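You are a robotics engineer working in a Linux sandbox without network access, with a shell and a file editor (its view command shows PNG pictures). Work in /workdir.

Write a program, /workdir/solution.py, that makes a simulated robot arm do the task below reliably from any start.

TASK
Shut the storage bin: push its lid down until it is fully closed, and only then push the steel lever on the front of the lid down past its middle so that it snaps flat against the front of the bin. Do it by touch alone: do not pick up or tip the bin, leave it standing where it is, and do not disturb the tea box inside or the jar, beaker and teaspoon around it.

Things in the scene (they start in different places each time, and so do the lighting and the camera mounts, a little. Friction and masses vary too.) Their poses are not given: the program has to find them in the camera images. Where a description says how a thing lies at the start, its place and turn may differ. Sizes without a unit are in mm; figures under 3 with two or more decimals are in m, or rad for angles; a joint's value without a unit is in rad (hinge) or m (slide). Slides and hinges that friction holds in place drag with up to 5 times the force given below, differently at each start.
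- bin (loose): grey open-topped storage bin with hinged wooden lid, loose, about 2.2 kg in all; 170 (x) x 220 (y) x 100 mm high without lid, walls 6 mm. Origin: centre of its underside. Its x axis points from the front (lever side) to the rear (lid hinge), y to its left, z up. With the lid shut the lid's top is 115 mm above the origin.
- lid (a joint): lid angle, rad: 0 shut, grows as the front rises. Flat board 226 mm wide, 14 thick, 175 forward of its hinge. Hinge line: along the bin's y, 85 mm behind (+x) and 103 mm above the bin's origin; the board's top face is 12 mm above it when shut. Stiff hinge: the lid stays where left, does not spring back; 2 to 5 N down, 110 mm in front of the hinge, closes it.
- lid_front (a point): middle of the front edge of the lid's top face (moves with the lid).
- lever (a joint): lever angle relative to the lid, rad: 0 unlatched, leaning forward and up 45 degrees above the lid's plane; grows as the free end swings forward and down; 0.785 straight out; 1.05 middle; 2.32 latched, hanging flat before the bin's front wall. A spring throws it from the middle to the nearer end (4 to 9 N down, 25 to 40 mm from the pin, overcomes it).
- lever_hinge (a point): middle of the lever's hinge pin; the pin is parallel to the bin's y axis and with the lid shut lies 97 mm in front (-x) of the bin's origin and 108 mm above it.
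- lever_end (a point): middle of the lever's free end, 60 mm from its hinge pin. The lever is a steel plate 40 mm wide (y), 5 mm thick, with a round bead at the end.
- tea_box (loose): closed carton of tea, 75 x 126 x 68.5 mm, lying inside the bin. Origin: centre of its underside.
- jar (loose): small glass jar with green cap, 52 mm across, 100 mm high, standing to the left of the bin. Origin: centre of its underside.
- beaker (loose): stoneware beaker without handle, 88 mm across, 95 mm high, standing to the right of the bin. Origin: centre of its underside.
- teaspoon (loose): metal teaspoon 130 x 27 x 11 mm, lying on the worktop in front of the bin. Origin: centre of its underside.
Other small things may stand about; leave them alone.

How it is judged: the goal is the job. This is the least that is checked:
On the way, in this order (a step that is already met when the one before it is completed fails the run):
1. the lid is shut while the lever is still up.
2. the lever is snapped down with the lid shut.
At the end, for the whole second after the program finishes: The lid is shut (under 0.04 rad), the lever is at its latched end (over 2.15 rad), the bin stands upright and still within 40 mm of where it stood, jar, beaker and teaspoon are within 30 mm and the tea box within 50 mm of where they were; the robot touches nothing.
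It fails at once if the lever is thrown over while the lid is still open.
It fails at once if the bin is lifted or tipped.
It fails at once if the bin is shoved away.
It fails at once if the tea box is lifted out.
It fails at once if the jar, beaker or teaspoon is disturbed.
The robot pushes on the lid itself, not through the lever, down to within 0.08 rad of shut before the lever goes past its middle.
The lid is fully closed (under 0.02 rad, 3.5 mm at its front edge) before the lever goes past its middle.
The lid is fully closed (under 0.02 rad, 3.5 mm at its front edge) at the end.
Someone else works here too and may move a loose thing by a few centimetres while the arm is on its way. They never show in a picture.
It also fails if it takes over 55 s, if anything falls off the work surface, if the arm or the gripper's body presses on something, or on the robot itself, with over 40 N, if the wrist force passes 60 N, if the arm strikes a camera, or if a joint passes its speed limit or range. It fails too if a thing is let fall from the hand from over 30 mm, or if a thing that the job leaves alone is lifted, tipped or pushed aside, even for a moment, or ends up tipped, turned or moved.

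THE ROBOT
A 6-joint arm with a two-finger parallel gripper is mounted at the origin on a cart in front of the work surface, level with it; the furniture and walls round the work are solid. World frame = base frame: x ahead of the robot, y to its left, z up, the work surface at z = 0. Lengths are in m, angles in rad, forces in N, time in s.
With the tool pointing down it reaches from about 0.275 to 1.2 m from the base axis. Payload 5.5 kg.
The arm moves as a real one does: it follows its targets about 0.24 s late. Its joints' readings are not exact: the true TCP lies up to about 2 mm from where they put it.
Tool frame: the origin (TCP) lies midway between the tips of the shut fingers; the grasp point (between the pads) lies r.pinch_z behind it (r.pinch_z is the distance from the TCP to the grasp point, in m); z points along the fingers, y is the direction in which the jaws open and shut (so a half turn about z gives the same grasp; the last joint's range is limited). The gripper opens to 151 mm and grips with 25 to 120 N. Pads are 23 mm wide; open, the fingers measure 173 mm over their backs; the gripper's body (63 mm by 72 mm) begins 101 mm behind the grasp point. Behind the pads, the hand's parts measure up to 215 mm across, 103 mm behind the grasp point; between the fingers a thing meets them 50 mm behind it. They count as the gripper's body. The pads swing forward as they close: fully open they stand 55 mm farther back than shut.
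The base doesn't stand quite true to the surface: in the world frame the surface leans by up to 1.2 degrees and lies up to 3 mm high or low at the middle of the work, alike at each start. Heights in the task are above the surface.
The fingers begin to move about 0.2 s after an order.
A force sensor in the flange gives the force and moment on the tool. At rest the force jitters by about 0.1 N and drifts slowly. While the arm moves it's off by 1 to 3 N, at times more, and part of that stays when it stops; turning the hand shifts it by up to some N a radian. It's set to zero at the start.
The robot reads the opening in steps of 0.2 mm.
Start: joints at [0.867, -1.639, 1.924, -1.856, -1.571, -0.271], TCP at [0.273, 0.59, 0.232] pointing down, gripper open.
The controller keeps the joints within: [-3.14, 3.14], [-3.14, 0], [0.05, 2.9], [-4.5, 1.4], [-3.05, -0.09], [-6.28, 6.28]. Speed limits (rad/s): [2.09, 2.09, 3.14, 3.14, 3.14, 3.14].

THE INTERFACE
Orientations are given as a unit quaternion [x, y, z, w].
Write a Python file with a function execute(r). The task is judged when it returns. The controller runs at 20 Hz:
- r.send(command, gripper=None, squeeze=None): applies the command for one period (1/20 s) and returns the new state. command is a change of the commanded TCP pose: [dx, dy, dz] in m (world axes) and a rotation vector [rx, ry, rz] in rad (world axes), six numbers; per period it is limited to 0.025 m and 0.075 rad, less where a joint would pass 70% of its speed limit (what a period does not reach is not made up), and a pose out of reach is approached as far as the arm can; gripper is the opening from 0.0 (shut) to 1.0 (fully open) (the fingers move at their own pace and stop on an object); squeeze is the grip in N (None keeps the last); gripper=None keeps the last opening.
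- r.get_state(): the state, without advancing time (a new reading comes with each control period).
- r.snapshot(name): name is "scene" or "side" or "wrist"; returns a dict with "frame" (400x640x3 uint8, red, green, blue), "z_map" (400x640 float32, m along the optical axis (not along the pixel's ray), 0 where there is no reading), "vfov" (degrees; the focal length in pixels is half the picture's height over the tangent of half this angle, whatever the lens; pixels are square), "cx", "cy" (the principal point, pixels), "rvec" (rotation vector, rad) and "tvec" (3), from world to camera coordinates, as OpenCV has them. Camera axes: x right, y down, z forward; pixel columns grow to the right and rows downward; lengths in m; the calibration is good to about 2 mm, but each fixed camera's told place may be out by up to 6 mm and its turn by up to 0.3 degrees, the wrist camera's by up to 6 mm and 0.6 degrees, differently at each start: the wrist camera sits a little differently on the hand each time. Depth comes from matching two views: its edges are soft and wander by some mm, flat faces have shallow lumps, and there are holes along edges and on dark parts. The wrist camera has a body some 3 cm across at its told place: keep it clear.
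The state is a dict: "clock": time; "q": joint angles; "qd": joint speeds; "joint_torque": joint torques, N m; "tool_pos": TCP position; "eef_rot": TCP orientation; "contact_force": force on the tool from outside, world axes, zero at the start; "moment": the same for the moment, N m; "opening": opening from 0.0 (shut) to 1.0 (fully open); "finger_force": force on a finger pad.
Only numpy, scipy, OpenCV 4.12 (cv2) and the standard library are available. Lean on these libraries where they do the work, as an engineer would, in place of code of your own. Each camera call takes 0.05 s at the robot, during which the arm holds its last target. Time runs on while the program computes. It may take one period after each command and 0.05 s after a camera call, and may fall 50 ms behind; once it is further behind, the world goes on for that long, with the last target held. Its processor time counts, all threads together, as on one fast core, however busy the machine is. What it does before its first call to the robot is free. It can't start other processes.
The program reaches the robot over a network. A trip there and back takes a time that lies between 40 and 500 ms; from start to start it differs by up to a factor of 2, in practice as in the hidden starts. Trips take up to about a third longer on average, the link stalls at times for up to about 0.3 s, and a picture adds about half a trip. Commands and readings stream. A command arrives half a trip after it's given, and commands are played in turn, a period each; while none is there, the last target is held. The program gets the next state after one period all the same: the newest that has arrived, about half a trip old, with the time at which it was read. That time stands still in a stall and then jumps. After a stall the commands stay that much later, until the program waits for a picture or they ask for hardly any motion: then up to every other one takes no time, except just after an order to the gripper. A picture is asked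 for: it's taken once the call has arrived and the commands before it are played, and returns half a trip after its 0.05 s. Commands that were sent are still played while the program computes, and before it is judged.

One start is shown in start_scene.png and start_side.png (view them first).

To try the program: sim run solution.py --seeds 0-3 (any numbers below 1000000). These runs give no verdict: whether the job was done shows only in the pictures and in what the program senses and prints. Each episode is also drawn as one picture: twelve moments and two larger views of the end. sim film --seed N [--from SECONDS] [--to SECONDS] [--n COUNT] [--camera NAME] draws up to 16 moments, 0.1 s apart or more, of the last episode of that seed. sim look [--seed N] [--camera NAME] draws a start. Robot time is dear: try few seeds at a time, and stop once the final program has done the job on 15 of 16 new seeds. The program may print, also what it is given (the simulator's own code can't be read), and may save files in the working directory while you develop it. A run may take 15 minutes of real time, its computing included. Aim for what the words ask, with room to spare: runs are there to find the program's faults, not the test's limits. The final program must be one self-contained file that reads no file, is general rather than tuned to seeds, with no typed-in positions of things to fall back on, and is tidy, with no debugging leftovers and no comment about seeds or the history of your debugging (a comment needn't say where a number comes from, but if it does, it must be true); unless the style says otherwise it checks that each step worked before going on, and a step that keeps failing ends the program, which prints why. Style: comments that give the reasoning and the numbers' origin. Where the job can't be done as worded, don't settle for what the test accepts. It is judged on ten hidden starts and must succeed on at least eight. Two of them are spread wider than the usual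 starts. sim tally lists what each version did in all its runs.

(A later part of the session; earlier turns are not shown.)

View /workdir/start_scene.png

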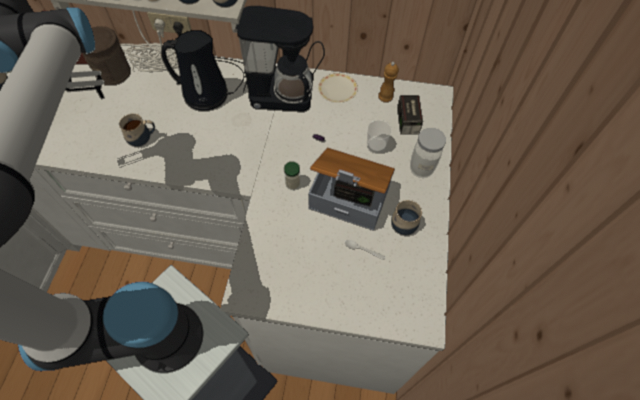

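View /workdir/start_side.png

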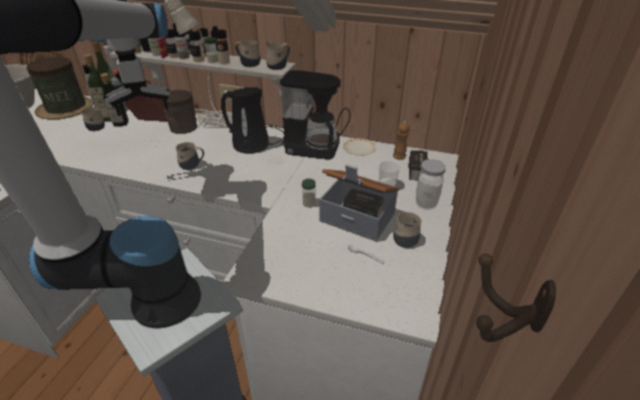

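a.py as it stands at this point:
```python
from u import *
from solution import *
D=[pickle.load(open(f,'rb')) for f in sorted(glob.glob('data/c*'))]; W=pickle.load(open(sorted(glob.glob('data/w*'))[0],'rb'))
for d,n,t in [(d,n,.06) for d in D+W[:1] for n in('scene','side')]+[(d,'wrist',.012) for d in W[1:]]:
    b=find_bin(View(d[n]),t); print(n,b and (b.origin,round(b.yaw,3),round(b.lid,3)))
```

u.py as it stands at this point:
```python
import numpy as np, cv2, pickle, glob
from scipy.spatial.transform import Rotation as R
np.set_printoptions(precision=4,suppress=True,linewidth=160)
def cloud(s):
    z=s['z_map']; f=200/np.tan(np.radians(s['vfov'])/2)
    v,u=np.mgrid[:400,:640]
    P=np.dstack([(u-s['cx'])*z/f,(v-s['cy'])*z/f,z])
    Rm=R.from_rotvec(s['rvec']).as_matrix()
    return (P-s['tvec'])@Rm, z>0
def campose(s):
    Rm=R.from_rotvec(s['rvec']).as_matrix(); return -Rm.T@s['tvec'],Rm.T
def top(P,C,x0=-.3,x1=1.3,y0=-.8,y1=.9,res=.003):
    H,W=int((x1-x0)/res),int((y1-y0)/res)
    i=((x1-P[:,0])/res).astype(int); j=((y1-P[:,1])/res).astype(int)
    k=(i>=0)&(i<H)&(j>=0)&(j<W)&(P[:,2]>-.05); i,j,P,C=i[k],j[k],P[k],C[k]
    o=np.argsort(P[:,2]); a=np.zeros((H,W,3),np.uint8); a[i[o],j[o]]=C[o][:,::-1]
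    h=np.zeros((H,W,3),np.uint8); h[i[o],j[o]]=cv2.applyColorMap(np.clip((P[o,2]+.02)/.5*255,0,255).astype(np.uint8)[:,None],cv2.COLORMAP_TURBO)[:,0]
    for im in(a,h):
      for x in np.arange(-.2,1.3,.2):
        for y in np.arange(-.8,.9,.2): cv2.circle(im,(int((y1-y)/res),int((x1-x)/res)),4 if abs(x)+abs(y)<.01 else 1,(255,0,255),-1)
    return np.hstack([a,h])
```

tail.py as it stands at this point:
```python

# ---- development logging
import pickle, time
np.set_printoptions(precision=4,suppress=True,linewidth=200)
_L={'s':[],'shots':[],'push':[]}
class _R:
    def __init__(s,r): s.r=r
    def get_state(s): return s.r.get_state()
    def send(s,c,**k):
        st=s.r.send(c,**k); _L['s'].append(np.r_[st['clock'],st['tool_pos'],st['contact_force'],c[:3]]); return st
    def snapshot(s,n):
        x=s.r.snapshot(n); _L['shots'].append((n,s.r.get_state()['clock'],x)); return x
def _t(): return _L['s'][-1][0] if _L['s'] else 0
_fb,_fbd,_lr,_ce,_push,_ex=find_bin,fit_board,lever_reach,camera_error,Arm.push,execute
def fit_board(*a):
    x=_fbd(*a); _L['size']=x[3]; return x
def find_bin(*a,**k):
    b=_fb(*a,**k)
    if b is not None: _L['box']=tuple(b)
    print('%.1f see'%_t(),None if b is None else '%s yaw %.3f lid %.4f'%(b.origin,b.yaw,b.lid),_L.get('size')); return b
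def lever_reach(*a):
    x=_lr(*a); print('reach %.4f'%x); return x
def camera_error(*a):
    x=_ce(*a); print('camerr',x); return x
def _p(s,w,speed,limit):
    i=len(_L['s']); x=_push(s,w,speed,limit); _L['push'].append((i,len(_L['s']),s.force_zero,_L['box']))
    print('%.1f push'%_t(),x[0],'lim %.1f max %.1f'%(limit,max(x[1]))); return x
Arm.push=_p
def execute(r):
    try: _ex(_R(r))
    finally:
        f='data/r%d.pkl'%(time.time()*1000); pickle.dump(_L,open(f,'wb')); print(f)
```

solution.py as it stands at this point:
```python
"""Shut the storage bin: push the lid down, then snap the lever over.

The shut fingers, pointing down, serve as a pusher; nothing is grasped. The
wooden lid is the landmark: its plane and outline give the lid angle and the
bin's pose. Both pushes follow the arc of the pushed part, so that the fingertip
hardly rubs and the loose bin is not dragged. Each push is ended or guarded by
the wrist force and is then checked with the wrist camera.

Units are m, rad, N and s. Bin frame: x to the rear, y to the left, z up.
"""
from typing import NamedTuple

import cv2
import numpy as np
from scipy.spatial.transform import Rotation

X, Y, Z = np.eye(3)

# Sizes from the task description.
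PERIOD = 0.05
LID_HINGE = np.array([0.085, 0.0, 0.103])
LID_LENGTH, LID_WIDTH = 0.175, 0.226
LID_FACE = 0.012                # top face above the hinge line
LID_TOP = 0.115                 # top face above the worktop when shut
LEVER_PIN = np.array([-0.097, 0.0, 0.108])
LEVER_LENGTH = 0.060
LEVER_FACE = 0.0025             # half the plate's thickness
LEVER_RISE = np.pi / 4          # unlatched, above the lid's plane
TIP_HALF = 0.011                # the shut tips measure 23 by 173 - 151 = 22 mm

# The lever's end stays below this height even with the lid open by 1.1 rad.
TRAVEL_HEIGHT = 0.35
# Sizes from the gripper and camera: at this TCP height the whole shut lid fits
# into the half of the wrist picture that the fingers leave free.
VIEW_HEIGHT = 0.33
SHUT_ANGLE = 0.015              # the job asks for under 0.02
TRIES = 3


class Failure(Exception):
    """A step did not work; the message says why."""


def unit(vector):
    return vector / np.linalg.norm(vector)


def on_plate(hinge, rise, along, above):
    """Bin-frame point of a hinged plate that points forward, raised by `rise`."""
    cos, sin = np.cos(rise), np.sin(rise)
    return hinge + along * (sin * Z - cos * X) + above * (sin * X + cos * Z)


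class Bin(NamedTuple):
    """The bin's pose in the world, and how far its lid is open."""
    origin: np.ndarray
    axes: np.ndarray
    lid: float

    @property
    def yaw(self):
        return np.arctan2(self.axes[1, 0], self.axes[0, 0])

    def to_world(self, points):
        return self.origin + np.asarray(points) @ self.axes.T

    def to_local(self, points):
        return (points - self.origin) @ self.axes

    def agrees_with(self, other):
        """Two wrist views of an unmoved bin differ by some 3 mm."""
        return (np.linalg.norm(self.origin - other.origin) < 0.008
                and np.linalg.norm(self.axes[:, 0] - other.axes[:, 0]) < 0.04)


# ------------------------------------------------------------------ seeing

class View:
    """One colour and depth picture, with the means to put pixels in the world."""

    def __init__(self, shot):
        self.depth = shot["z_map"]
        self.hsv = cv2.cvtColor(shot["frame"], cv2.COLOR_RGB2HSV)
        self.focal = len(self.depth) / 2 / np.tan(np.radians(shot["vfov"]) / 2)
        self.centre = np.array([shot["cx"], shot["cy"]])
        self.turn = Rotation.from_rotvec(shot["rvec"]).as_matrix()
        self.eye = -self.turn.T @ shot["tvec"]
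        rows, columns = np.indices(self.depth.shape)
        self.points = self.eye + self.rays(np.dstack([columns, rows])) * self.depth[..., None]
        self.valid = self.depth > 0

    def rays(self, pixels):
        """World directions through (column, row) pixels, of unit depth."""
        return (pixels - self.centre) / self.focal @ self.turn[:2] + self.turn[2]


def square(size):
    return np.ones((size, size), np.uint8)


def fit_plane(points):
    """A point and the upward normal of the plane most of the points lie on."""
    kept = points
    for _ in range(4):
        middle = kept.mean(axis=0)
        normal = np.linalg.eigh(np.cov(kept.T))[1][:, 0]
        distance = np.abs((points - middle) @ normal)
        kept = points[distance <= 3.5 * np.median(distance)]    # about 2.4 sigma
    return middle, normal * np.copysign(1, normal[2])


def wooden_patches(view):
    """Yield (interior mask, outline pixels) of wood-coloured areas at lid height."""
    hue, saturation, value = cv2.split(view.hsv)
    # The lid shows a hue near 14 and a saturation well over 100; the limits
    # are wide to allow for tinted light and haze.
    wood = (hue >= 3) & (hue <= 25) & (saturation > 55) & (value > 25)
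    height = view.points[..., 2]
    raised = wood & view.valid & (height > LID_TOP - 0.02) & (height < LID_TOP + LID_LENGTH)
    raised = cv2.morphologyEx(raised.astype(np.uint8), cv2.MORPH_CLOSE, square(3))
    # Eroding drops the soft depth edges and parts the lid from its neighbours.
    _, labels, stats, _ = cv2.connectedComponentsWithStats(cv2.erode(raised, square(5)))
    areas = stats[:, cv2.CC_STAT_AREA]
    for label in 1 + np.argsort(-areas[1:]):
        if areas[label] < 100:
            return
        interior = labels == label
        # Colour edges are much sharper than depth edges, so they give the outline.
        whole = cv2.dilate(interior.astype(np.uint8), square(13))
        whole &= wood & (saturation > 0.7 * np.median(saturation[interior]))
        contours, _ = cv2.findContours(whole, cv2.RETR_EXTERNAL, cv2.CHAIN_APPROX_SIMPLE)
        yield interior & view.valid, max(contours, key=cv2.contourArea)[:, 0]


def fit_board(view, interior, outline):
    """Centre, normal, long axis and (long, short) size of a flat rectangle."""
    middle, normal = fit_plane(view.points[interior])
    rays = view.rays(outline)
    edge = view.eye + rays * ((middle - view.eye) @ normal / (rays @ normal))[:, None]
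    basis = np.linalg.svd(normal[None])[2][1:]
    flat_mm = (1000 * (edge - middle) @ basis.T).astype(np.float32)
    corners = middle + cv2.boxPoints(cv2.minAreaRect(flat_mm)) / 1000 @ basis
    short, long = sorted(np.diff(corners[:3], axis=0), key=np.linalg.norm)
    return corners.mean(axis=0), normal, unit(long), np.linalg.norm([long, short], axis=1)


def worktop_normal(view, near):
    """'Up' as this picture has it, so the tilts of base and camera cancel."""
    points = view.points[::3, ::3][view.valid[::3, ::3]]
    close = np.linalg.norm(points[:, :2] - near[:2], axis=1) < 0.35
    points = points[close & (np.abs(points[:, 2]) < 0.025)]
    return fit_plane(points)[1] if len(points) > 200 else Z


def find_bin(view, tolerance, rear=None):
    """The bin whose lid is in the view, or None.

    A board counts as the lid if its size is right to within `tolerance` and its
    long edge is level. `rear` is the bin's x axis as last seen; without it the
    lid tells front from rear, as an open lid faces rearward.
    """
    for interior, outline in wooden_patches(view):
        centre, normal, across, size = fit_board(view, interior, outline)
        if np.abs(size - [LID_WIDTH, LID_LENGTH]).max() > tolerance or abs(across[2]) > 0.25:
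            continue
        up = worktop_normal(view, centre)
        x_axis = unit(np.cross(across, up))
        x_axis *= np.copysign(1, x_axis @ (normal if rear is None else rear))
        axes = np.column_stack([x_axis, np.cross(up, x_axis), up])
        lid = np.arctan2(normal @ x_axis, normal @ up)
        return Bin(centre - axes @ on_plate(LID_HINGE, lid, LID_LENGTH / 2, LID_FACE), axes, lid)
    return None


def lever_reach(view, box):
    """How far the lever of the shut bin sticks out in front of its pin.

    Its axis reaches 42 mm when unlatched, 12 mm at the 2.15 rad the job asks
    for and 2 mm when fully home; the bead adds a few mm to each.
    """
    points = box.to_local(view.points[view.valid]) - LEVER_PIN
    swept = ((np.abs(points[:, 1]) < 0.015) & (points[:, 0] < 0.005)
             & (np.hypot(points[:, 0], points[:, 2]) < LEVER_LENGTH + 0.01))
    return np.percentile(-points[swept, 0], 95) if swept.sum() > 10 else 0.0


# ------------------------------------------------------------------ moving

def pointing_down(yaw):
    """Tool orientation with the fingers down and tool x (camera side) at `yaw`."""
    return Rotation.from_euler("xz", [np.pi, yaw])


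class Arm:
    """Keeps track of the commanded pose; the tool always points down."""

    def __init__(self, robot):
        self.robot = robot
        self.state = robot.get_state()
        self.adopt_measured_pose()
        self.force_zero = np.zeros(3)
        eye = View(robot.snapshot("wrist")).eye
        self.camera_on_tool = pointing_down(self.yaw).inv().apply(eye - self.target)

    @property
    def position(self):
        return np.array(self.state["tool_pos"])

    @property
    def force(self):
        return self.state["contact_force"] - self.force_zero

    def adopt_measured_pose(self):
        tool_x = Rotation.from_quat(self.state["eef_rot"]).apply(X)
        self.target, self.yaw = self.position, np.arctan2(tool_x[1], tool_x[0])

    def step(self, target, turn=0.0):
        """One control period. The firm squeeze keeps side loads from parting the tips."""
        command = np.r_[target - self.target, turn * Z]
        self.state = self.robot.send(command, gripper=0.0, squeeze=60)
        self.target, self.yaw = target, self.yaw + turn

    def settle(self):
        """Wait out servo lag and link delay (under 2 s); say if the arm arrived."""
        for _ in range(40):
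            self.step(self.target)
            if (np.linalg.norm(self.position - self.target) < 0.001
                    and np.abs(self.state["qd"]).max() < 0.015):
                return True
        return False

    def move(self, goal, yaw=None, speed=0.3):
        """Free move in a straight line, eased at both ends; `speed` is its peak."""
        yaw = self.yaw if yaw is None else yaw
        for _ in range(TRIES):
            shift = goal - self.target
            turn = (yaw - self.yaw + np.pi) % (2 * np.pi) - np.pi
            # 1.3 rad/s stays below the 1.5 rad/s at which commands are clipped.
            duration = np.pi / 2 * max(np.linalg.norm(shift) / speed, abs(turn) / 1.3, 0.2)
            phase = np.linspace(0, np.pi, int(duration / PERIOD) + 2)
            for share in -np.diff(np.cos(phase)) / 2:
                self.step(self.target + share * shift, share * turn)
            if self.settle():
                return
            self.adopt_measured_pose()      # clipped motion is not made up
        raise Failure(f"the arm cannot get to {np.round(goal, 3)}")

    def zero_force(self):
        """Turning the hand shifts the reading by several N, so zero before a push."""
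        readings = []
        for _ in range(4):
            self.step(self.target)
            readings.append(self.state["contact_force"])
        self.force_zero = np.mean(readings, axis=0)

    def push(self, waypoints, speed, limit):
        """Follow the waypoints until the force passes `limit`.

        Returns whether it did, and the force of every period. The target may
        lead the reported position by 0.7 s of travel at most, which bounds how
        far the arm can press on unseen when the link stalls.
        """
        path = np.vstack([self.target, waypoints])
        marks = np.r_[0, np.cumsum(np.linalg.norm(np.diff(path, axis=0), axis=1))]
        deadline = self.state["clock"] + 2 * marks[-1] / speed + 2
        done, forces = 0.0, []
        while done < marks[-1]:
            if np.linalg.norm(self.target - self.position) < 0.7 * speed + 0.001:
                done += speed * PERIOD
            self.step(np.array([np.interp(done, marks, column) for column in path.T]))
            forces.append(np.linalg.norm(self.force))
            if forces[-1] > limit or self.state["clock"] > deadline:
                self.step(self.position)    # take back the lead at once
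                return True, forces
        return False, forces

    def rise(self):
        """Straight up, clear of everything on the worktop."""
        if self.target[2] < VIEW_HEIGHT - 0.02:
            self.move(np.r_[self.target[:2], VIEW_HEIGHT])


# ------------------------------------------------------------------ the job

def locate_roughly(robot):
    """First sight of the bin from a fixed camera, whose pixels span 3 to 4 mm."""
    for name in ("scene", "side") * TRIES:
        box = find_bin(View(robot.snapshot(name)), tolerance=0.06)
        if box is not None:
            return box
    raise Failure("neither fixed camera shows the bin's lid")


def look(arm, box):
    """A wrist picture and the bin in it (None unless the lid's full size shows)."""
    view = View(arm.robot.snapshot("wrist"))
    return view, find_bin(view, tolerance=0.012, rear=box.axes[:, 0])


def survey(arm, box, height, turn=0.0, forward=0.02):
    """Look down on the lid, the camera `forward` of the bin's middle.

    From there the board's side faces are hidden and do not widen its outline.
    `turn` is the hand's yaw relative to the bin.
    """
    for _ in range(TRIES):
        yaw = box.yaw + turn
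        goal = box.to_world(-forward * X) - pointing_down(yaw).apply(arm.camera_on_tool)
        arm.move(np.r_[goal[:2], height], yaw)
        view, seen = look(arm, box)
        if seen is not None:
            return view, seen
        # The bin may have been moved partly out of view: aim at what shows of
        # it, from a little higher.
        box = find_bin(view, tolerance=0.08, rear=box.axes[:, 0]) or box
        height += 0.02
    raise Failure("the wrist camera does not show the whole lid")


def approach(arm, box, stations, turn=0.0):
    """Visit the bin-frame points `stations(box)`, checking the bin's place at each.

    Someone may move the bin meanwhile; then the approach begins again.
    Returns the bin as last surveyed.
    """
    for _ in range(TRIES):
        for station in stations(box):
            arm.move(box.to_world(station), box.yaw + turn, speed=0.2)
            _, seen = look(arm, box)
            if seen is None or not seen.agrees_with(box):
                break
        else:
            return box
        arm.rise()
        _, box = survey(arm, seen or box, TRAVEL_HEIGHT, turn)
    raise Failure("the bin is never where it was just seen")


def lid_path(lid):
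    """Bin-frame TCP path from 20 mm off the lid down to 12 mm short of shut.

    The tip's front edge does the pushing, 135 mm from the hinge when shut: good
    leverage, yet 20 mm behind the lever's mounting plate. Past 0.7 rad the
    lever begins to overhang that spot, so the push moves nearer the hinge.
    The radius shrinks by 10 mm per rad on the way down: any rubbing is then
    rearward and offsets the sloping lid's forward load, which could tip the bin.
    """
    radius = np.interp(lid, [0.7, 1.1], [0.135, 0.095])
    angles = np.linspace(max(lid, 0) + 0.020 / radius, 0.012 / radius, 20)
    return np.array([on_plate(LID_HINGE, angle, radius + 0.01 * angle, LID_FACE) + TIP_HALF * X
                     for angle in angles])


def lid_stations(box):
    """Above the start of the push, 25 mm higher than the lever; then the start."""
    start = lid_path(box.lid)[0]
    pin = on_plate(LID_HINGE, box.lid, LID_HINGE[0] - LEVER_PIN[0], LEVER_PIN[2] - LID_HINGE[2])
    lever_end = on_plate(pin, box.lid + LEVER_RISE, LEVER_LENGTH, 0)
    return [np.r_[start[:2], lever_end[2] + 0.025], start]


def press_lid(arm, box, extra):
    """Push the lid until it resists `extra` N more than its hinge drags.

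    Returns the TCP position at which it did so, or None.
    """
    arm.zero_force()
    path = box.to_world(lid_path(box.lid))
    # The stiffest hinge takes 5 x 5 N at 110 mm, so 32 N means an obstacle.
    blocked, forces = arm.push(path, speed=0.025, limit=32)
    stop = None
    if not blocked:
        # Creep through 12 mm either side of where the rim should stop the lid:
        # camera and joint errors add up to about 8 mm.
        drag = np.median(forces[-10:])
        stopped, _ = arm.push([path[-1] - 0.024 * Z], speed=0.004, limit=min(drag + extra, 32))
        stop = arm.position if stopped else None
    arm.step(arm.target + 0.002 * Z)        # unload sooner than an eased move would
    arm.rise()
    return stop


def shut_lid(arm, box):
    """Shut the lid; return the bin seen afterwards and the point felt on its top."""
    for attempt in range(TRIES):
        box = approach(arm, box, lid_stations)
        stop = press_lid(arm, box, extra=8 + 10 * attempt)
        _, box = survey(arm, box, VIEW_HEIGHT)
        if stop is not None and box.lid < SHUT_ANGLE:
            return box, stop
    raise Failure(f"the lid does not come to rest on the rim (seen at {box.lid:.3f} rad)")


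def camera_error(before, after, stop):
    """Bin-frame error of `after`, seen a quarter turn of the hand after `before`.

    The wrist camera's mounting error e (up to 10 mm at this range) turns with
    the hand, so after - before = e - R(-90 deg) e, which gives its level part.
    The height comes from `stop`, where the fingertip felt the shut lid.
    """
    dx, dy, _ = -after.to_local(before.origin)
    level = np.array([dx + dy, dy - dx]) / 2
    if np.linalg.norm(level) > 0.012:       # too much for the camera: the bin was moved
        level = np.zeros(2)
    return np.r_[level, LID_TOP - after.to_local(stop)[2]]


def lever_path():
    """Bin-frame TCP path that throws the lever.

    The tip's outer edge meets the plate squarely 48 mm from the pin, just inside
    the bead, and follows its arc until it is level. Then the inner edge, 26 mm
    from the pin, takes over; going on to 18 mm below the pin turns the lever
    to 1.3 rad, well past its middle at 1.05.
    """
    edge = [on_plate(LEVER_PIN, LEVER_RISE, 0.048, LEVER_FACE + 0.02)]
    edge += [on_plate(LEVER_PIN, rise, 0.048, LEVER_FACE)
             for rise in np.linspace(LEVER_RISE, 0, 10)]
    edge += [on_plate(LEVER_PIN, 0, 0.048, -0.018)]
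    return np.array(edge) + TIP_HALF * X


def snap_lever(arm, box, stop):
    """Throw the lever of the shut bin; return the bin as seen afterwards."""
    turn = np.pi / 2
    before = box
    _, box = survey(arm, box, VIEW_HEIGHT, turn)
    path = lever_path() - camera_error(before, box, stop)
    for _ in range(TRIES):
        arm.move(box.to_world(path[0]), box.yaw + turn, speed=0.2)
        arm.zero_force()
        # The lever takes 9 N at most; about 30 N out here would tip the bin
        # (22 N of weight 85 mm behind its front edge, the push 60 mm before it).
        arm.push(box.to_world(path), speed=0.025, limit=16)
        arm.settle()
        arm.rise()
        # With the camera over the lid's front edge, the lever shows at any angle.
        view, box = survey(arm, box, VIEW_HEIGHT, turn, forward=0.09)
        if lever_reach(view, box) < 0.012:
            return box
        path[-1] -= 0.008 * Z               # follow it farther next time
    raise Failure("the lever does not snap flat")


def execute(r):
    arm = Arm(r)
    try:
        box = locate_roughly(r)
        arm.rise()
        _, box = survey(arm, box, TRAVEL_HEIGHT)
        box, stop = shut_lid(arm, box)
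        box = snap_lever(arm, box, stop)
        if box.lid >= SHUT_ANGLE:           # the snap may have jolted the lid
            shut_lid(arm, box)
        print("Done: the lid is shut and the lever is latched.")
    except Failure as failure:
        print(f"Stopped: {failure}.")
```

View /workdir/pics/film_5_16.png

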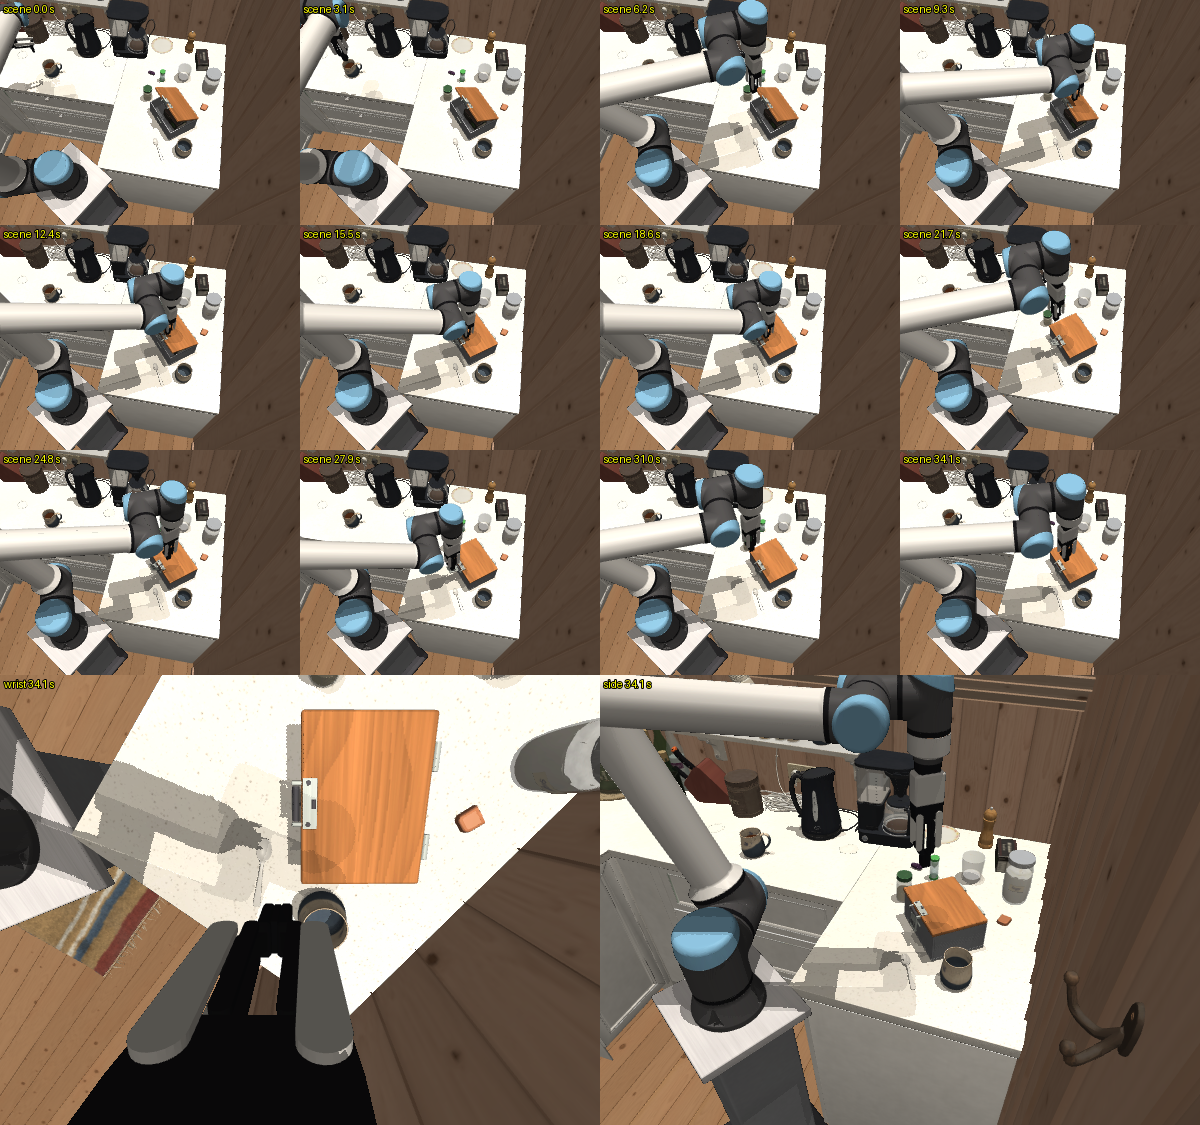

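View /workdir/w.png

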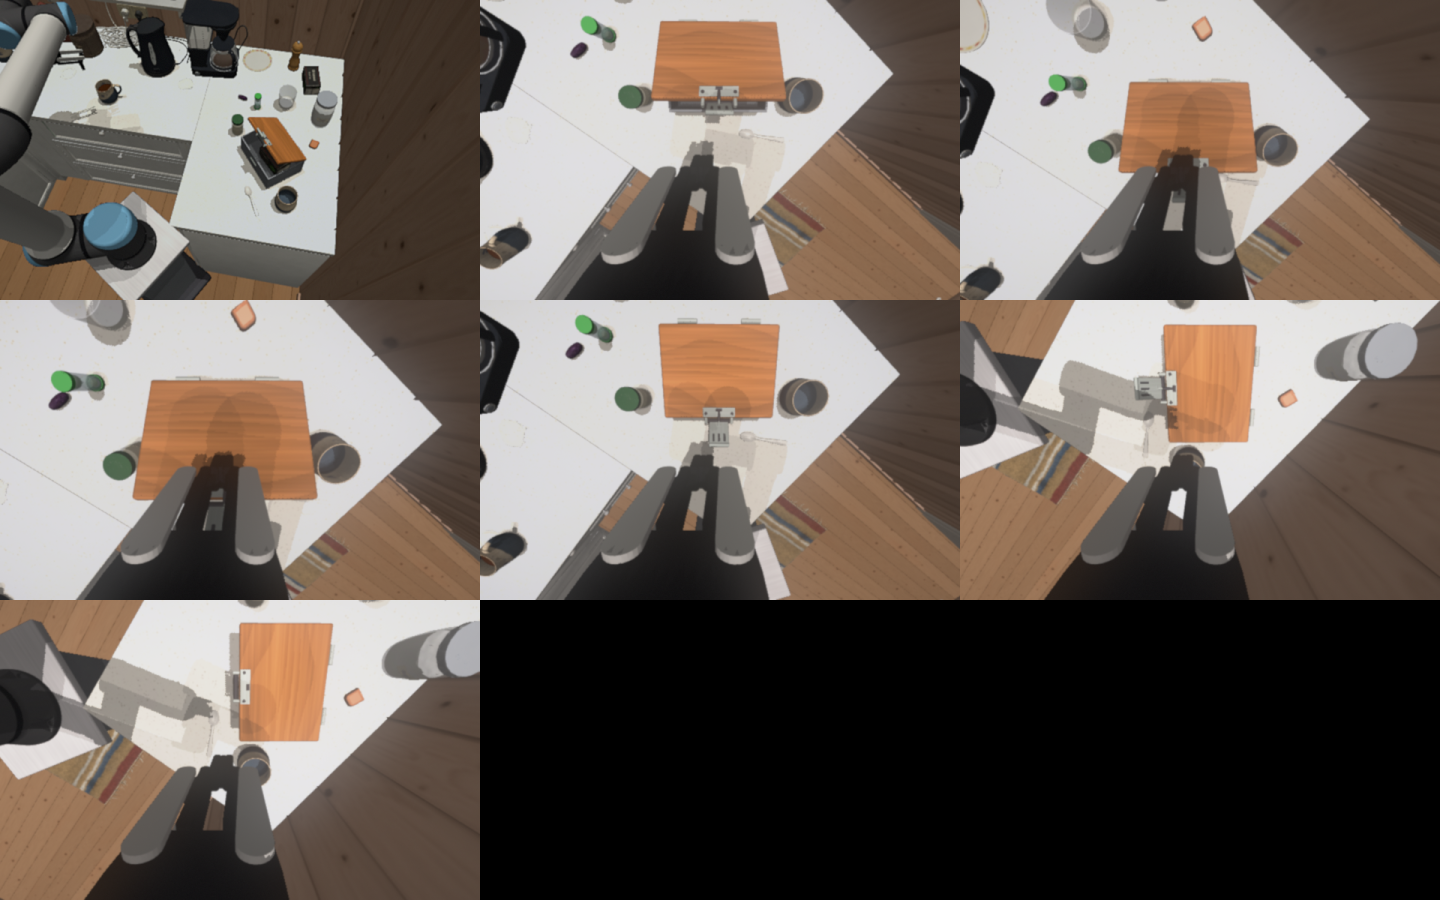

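```bash
cd /workdir; cat > ed.py <<'E'
s=open('solution.py').read()
def rep(a,b):
    global s
    assert s.count(a)==1,a
    s=s.replace(a,b)
def between(a,b,new):
    global s
    i=s.index(a); j=s.index(b,i); s=s[:i]+new+s[j:]
rep('''PERIOD = 0.05
''','''PERIOD = 0.05
REACH = 1.2
''')
between('# Sizes from the gripper and camera','VIEW_HEIGHT =','''# At this TCP height the whole shut lid fits into the half of the wrist picture
# that the fingers leave free.
''')
rep('''SHUT_ANGLE = 0.015 ''','''# The stiffest hinge takes 5 x 5 N at 110 mm: 20 N where the lid is pushed, some
# 30 N with the tip's friction. More than this limit means an obstacle.
LID_FORCE_LIMIT = 38
SHUT_ANGLE = 0.015 ''')
rep('''def wooden_patches(view):
    """Yield (interior mask, outline pixels) of wood-coloured areas at lid height."""''','''def wooden_patches(view, margin):
    """Yield (interior mask, outline pixels) of wood-coloured areas at lid height.

    The largest comes first. The interior keeps `margin` pixels off the edges.
    """''')
rep('''    raised = cv2.morph''','''    raised &= np.linalg.norm(view.points[..., :2], axis=2) < REACH
    raised = cv2.morph''')
rep('''    _, labels, stats, _ = cv2.connectedComponentsWithStats(cv2.erode(raised, square(5)))
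''','''    raised = cv2.erode(raised, square(2 * margin + 1))
    _, labels, stats, _ = cv2.connectedComponentsWithStats(raised)
''')
between('def find_bin(','def lever_reach','''def spot_bin(view):
    """A rough pose of the open bin from afar, or None.

    Only the lid's footprint is used, which holds up even when the board is
    seen nearly edge-on. The lid slopes down to the rear.
    """
    for interior, _ in wooden_patches(view, margin=1):
        points = view.points[interior]
        centre, across, (width, depth) = enclose(points, np.zeros(3), Z)
        if abs(width - LID_WIDTH) > 0.05 or depth > LID_LENGTH + 0.03:
            continue
        rear = np.cross(across, Z)
        rear *= -np.copysign(1, np.cov(points @ rear, points[:, 2])[0, 1])
        front_rise = np.percentile(points[:, 2], 99) - LID_TOP
        lid = np.arcsin(np.clip(front_rise / LID_LENGTH, 0, 1))
        front_x = on_plate(LID_HINGE, lid, LID_LENGTH, LID_FACE)[0]
        origin = centre - (depth / 2 + front_x) * rear
        return Bin(origin, np.column_stack([rear, np.cross(Z, rear), Z]), lid)
    return None


def find_bin(view, last, tolerance=0.015):
    """The bin's pose and lid angle from close by, or None.

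    A board counts as the lid if its size is right to within `tolerance` and its
    long edge is level. `last`, the bin as last seen, tells front from rear.
    """
    for interior, outline in wooden_patches(view, margin=2):
        middle, normal = fit_plane(view.points[interior])
        rays = view.rays(outline)
        edge = view.eye + rays * ((middle - view.eye) @ normal / (rays @ normal))[:, None]
        centre, across, (width, length) = enclose(edge, middle, normal)
        misfit = max(abs(width - LID_WIDTH), abs(length - LID_LENGTH))
        if misfit > tolerance or abs(across[2]) > 0.25:
            continue
        up = worktop_normal(view, centre)
        rear = unit(np.cross(across, up))
        rear *= np.copysign(1, rear @ last.axes[:, 0])
        axes = np.column_stack([rear, np.cross(up, rear), up])
        lid = np.arctan2(normal @ rear, normal @ up)
        # Measure from the rear edge, as an open lid's front face lengthens the
        # outline. What the width lacks is what blur takes off the edges.
        along = (length + LID_WIDTH - width) / 2
        return Bin(centre - axes @ on_plate(LID_HINGE, lid, along, LID_FACE), axes, lid)
    return None


''')
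between('def fit_board(','def worktop_normal','''def enclose(points, origin, normal):
    """Centre, long axis and (long, short) size of the points' rectangle in a plane."""
    basis = np.linalg.svd(normal[None])[2][1:]
    flat_mm = (1000 * (points - origin) @ basis.T).astype(np.float32)
    corners = origin + cv2.boxPoints(cv2.minAreaRect(flat_mm)) / 1000 @ basis
    short, long = sorted(np.diff(corners[:3], axis=0), key=np.linalg.norm)
    return corners.mean(axis=0), unit(long), np.linalg.norm([long, short], axis=1)


''')
rep('''    return np.percentile(-points[swept, 0], 95) if swept.sum() > 10 else 0.0
''','''    return np.percentile(-points[swept, 0], 95) if swept.any() else 0.0
''')
between('def locate_roughly','def lid_path','''def locate_roughly(robot):
    """First sight of the bin, good enough to aim the wrist camera."""
    for name in ("scene", "side") * TRIES:
        box = spot_bin(View(robot.snapshot(name)))
        if box is not None:
            return box
    raise Failure("neither fixed camera shows the bin's lid")


def survey(arm, box, height, turn=0.0, camera_x=-0.02):
    """Look down on the lid; return the picture and the bin found in it.

    `turn` is the hand's yaw relative to the bin. The camera stands over
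    `camera_x`, or farther back if the lid is open and so faces the rear.
    """
    for _ in range(TRIES):
        yaw = box.yaw + turn
        goal = box.to_world((camera_x + 0.12 * box.lid) * X)
        goal -= pointing_down(yaw).apply(arm.camera_on_tool)
        arm.move(np.r_[goal[:2], height], yaw)
        view = arm.view()
        seen = find_bin(view, box)
        if seen is not None:
            return view, seen
        # The bin may have been moved partly out of view: aim at what shows of
        # it, from a little higher.
        box = find_bin(view, box, tolerance=0.08) or box
        height += 0.02
    raise Failure("the wrist camera does not show the whole lid")


def approach(arm, box, stations, turn=0.0):
    """Visit the bin-frame points `stations(box)`, checking the bin's place at each.

    Someone may move the bin meanwhile; then it is surveyed anew and the approach
    begins again. Returns the bin as last surveyed.
    """
    false_alarm = False
    for _ in range(TRIES):
        for station in stations(box):
            arm.move(box.to_world(station), box.yaw + turn, speed=0.2)
            seen = box if false_alarm else find_bin(arm.view(), box)
            if seen is None or not seen.agrees_with(box):
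                break
        else:
            return box
        arm.rise()
        _, seen = survey(arm, seen or box, TRAVEL_HEIGHT, turn)
        # If the clear view finds the bin unmoved, the fingers hid part of the lid.
        false_alarm, box = seen.agrees_with(box), seen
    raise Failure("the bin is never where it was just seen")


''')
between('''    The tip's front edge does''','''    radius = np.interp''','''    The tip's front edge does the pushing, 135 mm from the hinge when shut: good
    leverage, yet behind the lever's mounting plate. From about 0.8 rad the lever
    leans back towards that spot, so a steep lid is pushed nearer its hinge.
    The radius shrinks by 10 mm per rad on the way down: any rubbing is then
    rearward and offsets the sloping lid's forward load, which could tip the bin.
    The 12 mm exceed the camera's and joints' height errors (6 + 2 + 2 mm).
    """
''')
between('def press_lid','def shut_lid','''def seat_lid(arm, box, limit):
    """Press the nearly shut lid on to the rim; return the TCP position there, or None.

    The rim is hard, about 20 N per mm commanded, and news of it comes late, so
    it must be met at a crawl. The lid's angle, seen with the tip resting on it,
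    gives the way left whatever the camera's offset, and keeps the crawl short.
    """
    arm.settle()
    seen = find_bin(arm.view(), box, tolerance=0.08)    # the fingers hide its front
    crawl = 0.024
    if seen is not None:
        radius = LID_HINGE[0] - box.to_local(arm.position)[0] + TIP_HALF
        arm.move(arm.target - np.clip(seen.lid * radius - 0.003, 0, 0.02) * Z, speed=0.025)
        crawl = 0.009
    stopped, _ = arm.push([arm.target - crawl * Z], speed=0.0015, limit=limit)
    return arm.position if stopped else None


def press_lid(arm, box, extra):
    """Push the lid until it resists `extra` N more than its hinge drags.

    Returns the TCP position at which it did so, or None.
    """
    arm.zero_force()
    blocked, forces = arm.push(box.to_world(lid_path(box.lid)), 0.025, LID_FORCE_LIMIT)
    drag = np.median(forces[-10:])
    stop = None if blocked else seat_lid(arm, box, min(drag + extra, LID_FORCE_LIMIT))
    arm.step(arm.target + 0.002 * Z)        # unload sooner than an eased move would
    arm.rise()
    return stop


''')
between('''    _, box = survey(arm, box, VIEW_HEIGHT, turn)
''','''        arm.zero_force()
        # The lever''','''    view, box = survey(arm, box, VIEW_HEIGHT, turn)
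    if lever_reach(view, box) < 0.025:
        raise Failure("the lid is shut but the lever is not seen standing up")
    path = lever_path() - camera_error(before, box, stop)
    for _ in range(TRIES):
        box = approach(arm, box, lambda _: path[:1], turn)
''')
rep('forward=0.09','camera_x=-0.09')
rep('''        eye = View(robot.snapshot("wrist")).eye
        self.camera_on_tool = pointing_down(self.yaw).inv().apply(eye - self.target)
''','''        self.camera_on_tool = pointing_down(self.yaw).inv().apply(self.view().eye - self.target)
''')
rep('''    def adopt_measured_pose''','''    def view(self):
        return View(self.robot.snapshot("wrist"))

    def adopt_measured_pose''')
rep('''        Returns whether it did, and the force of every period. The target may
        lead the reported position by 0.7 s of travel at most, which bounds how
        far the arm can press on unseen when the link stalls.''','''        Returns whether the arm was stopped short, and the force of every period.
        The target may lead the reported position by only 0.7 s of travel plus
        1 mm, which bounds how far the arm can press on unseen in a link stall.''')
open('solution.py','w').write(s)
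s=open('tail.py').read()
s=s.replace('fit_board','enclose').replace("x[3]; return","x[2]; return")
s+='''
_sb=spot_bin
def spot_bin(v):
    b=_sb(v); print('spot',None if b is None else '%s yaw %.3f lid %.4f'%(b.origin,b.yaw,b.lid),_L.get('size')); return b
'''
open('tail.py','w').write(s)
E
python3 ed.py; cat solution.py tail.py > dev.py
for i in $(seq 100 179); do f=$(sim look --seed $i | cut -d' ' -f2); cp $f data/look$i.png; done
cat > a.py <<'E'
from u import *
A=[]
for i in range(100,180):
    im=cv2.imread('data/look%d.png'%i)[90:290,230:450]; h=cv2.cvtColor(im,cv2.COLOR_BGR2HSV)
    m=((h[...,0]<22)&(h[...,1]>105)&(h[...,2]>70)).astype(np.uint8); m[:,200:]=0
    n,l,st,c=cv2.connectedComponentsWithStats(m); k=1+np.argmax(st[1:,4]) if n>1 else 0
    im=cv2.resize(im,None,fx=1.3,fy=1.3); cv2.putText(im,str(i),(5,20),0,.7,(0,0,255),2); A.append((st[k,4],*c[k],im))
L=[a[3] for a in sorted(A,key=lambda a:a[0])[:7]]
for j in(1,2):
    B=sorted(A,key=lambda a:a[j]); L+=[b[3] for b in B[:2]+B[-2:]]
cv2.imwrite('l.png',np.vstack([np.hstack(L[i:i+5]) for i in range(0,15,5)]))
E
python3 a.py
```

View /workdir/l.png

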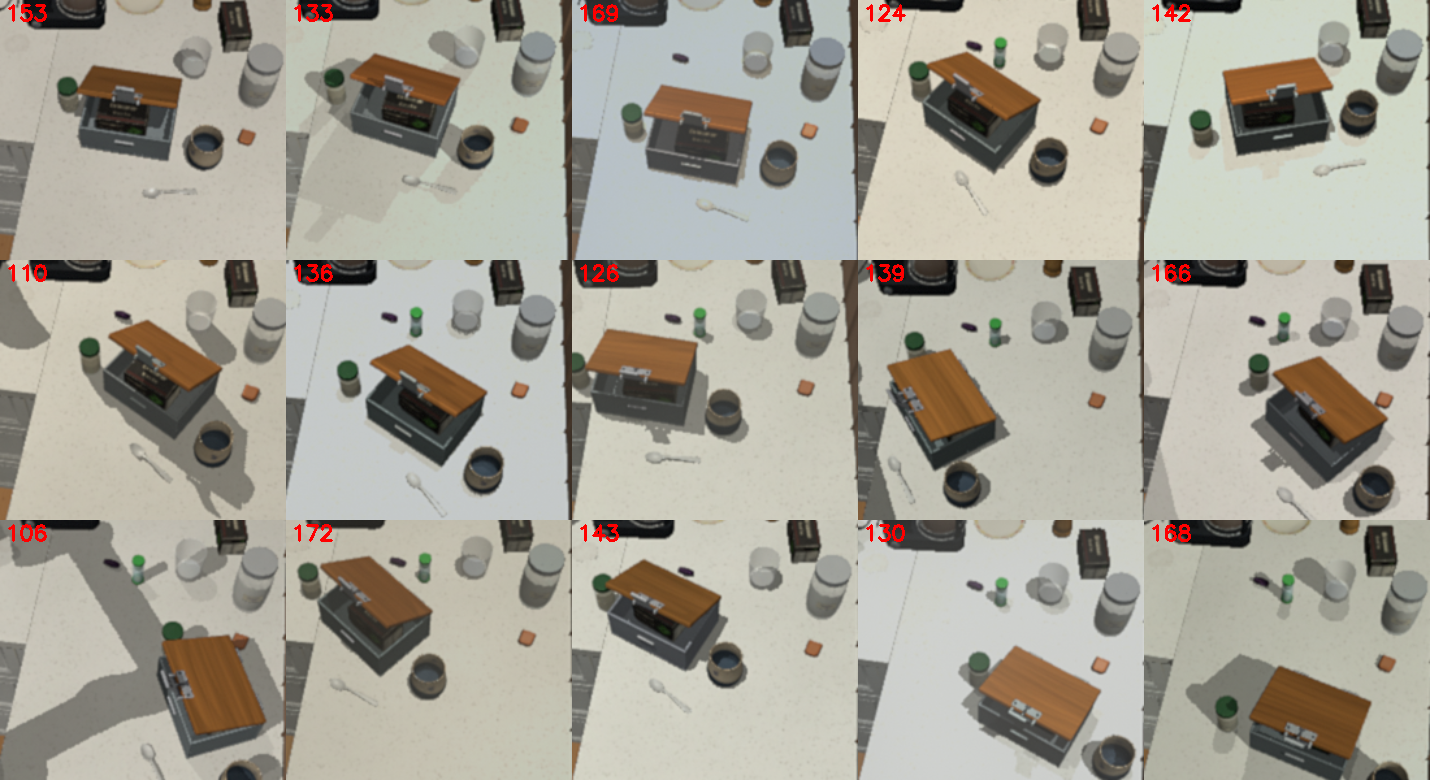

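```bash
cd /workdir; cat > a.py <<'E'
from u import *
from solution import *
D=[pickle.load(open(f,'rb')) for f in sorted(glob.glob('data/c*'))]; W=pickle.load(open(sorted(glob.glob('data/w*'))[0],'rb'))
for d in D+W[:1]:
  for n in('scene','side'):
    b=spot_bin(View(d[n])); print(n,b and (b.origin,round(b.yaw,3),round(b.lid,3)))
E
python3 a.py && sim run dev.py --seeds 142,153,172,106
```

```text
scene (array([ 0.6065, -0.0761,  0.    ]), np.float64(-0.584), np.float64(0.386))
side (array([ 0.6128, -0.0806,  0.    ]), np.float64(-0.542), np.float64(0.395))
scene (array([ 0.5689, -0.0571,  0.    ]), np.float64(-0.345), np.float64(0.302))
side (array([ 0.565 , -0.0552,  0.    ]), np.float64(-0.355), np.float64(0.286))
scene (array([ 0.6226, -0.0599,  0.    ]), np.float64(0.312), np.float64(0.56))
side (array([0.5645, 0.9321, 0.    ]), np.float64(2.341), np.float64(0.449))
scene (array([ 0.6242, -0.182 ,  0.    ]), np.float64(-0.365), np.float64(0.593))
side (array([ 0.6162, -0.1956,  0.    ]), np.float64(-0.372), np.float64(0.616))
seed 142: ran (32.62 s, 0.1 s of it while the program computed)
  peaks (forces smoothed over 0.04 s; joint_speed as a share of its limit): {'wrist_N': 18.81, 'joint_speed': 0.41}
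  printed:
    spot [ 0.6527 -0.0574  0.    ] yaw 0.858 lid 0.5170 [0.2202 0.1359]
    5.7 see [ 0.6474 -0.0625  0.0054] yaw 0.835 lid 0.5680 [0.2231 0.1713]
    6.9 see [ 0.6475 -0.0621  0.0055] yaw 0.836 lid 0.5678 [0.2228 0.1702]
    8.3 see [ 0.6487 -0.0619  0.0049] yaw 0.834 lid 0.5679 [0.223  0.1703]
    12.2 push False lim 38.0 max 8.5
    12.7 see [ 0.6495 -0.0619  0.0035] yaw 0.839 lid 0.1190 [0.223  0.1695]
    16.8 push True lim 15.6 max 16.4
    19.4 see [ 0.6493 -0.0598  0.0037] yaw 0.837 lid -0.0002 [0.2214 0.1701]
    22.1 see [ 0.6549 -0.0612  0.0034] yaw 0.837 lid -0.0002 [0.2202 0.1705]
    reach 0.0410
    camerr [-0.0011 -0.0039  0.0021]
    24.3 see [ 0.654  -0.0615  0.0032] yaw 0.840 lid -0.0007 [0.2215 0.1701]
    27.8 push False lim 16.0 max 5.9
    31.1 see [ 0.6544 -0.0615  0.0031] yaw 0.837 lid -0.0005 [0.2201 0.1703]
    reach 0.0054
    Done: the lid is shut and the lever is latched.
    data/r1799215239422.pkl
seed 153: stopped at 3.98 s: the arm or the gripper's body pressed on something with over 40 N (arm wrist2 on rafters_c0) (3.98 s)
  peaks (forces smoothed over 0.04 s; joint_speed as a share of its limit): {'wrist_N': 4.09, 'joint_speed': 0.27}
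  printed:
    spot [ 0.657  -0.0271  0.    ] yaw 0.437 lid 0.6076 [0.2181 0.1334]
    data/r1799215214011.pkl
seed 172: stopped at 4.05 s: the arm or the gripper's body pressed on something with over 40 N (arm wrist2 on rafters_c0) (4.05 s)
  peaks (forces smoothed over 0.04 s; joint_speed as a share of its limit): {'wrist_N': 4.42, 'joint_speed': 0.27}
  printed:
    spot [0.5982 0.0492 0.    ] yaw -0.133 lid 0.5896 [0.2364 0.1377]
    data/r1799215214112.pkl
seed 106: ran (31.86 s, 0.1 s of it while the program computed)
  peaks (forces smoothed over 0.04 s; joint_speed as a share of its limit): {'wrist_N': 19.24, 'joint_speed': 0.43}
  printed:
    spot [ 0.6149 -0.3071  0.    ] yaw -0.621 lid 0.2802 [0.2384 0.1572]
    6.7 see [ 0.6075 -0.3098  0.0006] yaw -0.631 lid 0.3144 [0.2213 0.1707]
    8.3 see [ 0.6082 -0.3105  0.0004] yaw -0.642 lid 0.3148 [0.2212 0.17  ]
    9.5 see [ 0.6068 -0.3111  0.0006] yaw -0.630 lid 0.3154 [0.2215 0.17  ]
    12.0 push False lim 38.0 max 9.0
    12.3 see [ 0.6074 -0.3114  0.0001] yaw -0.636 lid 0.1136 [0.2219 0.1699]
    15.8 push True lim 16.1 max 16.5
    18.3 see [ 0.6084 -0.3107  0.0002] yaw -0.634 lid -0.0004 [0.2214 0.1692]
    21.1 see [ 0.6047 -0.3094  0.0001] yaw -0.631 lid -0.0003 [0.221  0.1704]
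    reach 0.0401
    camerr [-0.0025  0.0013  0.0027]
    23.4 see [ 0.6035 -0.3069 -0.0004] yaw -0.629 lid 0.0001 [0.2261 0.1705]
    26.9 push False lim 16.0 max 5.6
    30.3 see [ 0.6077 -0.3089 -0.0002] yaw -0.637 lid -0.0003 [0.2264 0.1754]
    reach 0.0072
    Done: the lid is shut and the lever is latched.
    data/r1799215239716.pkl
seed 106 drawn, picture: /workdir/pics/film_9_106.png
seed 142 drawn, picture: /workdir/pics/film_9_142.png
seed 153 drawn, picture: /workdir/pics/film_9_153.png
seed 172 drawn, picture: /workdir/pics/film_9_172.png
4 run
```

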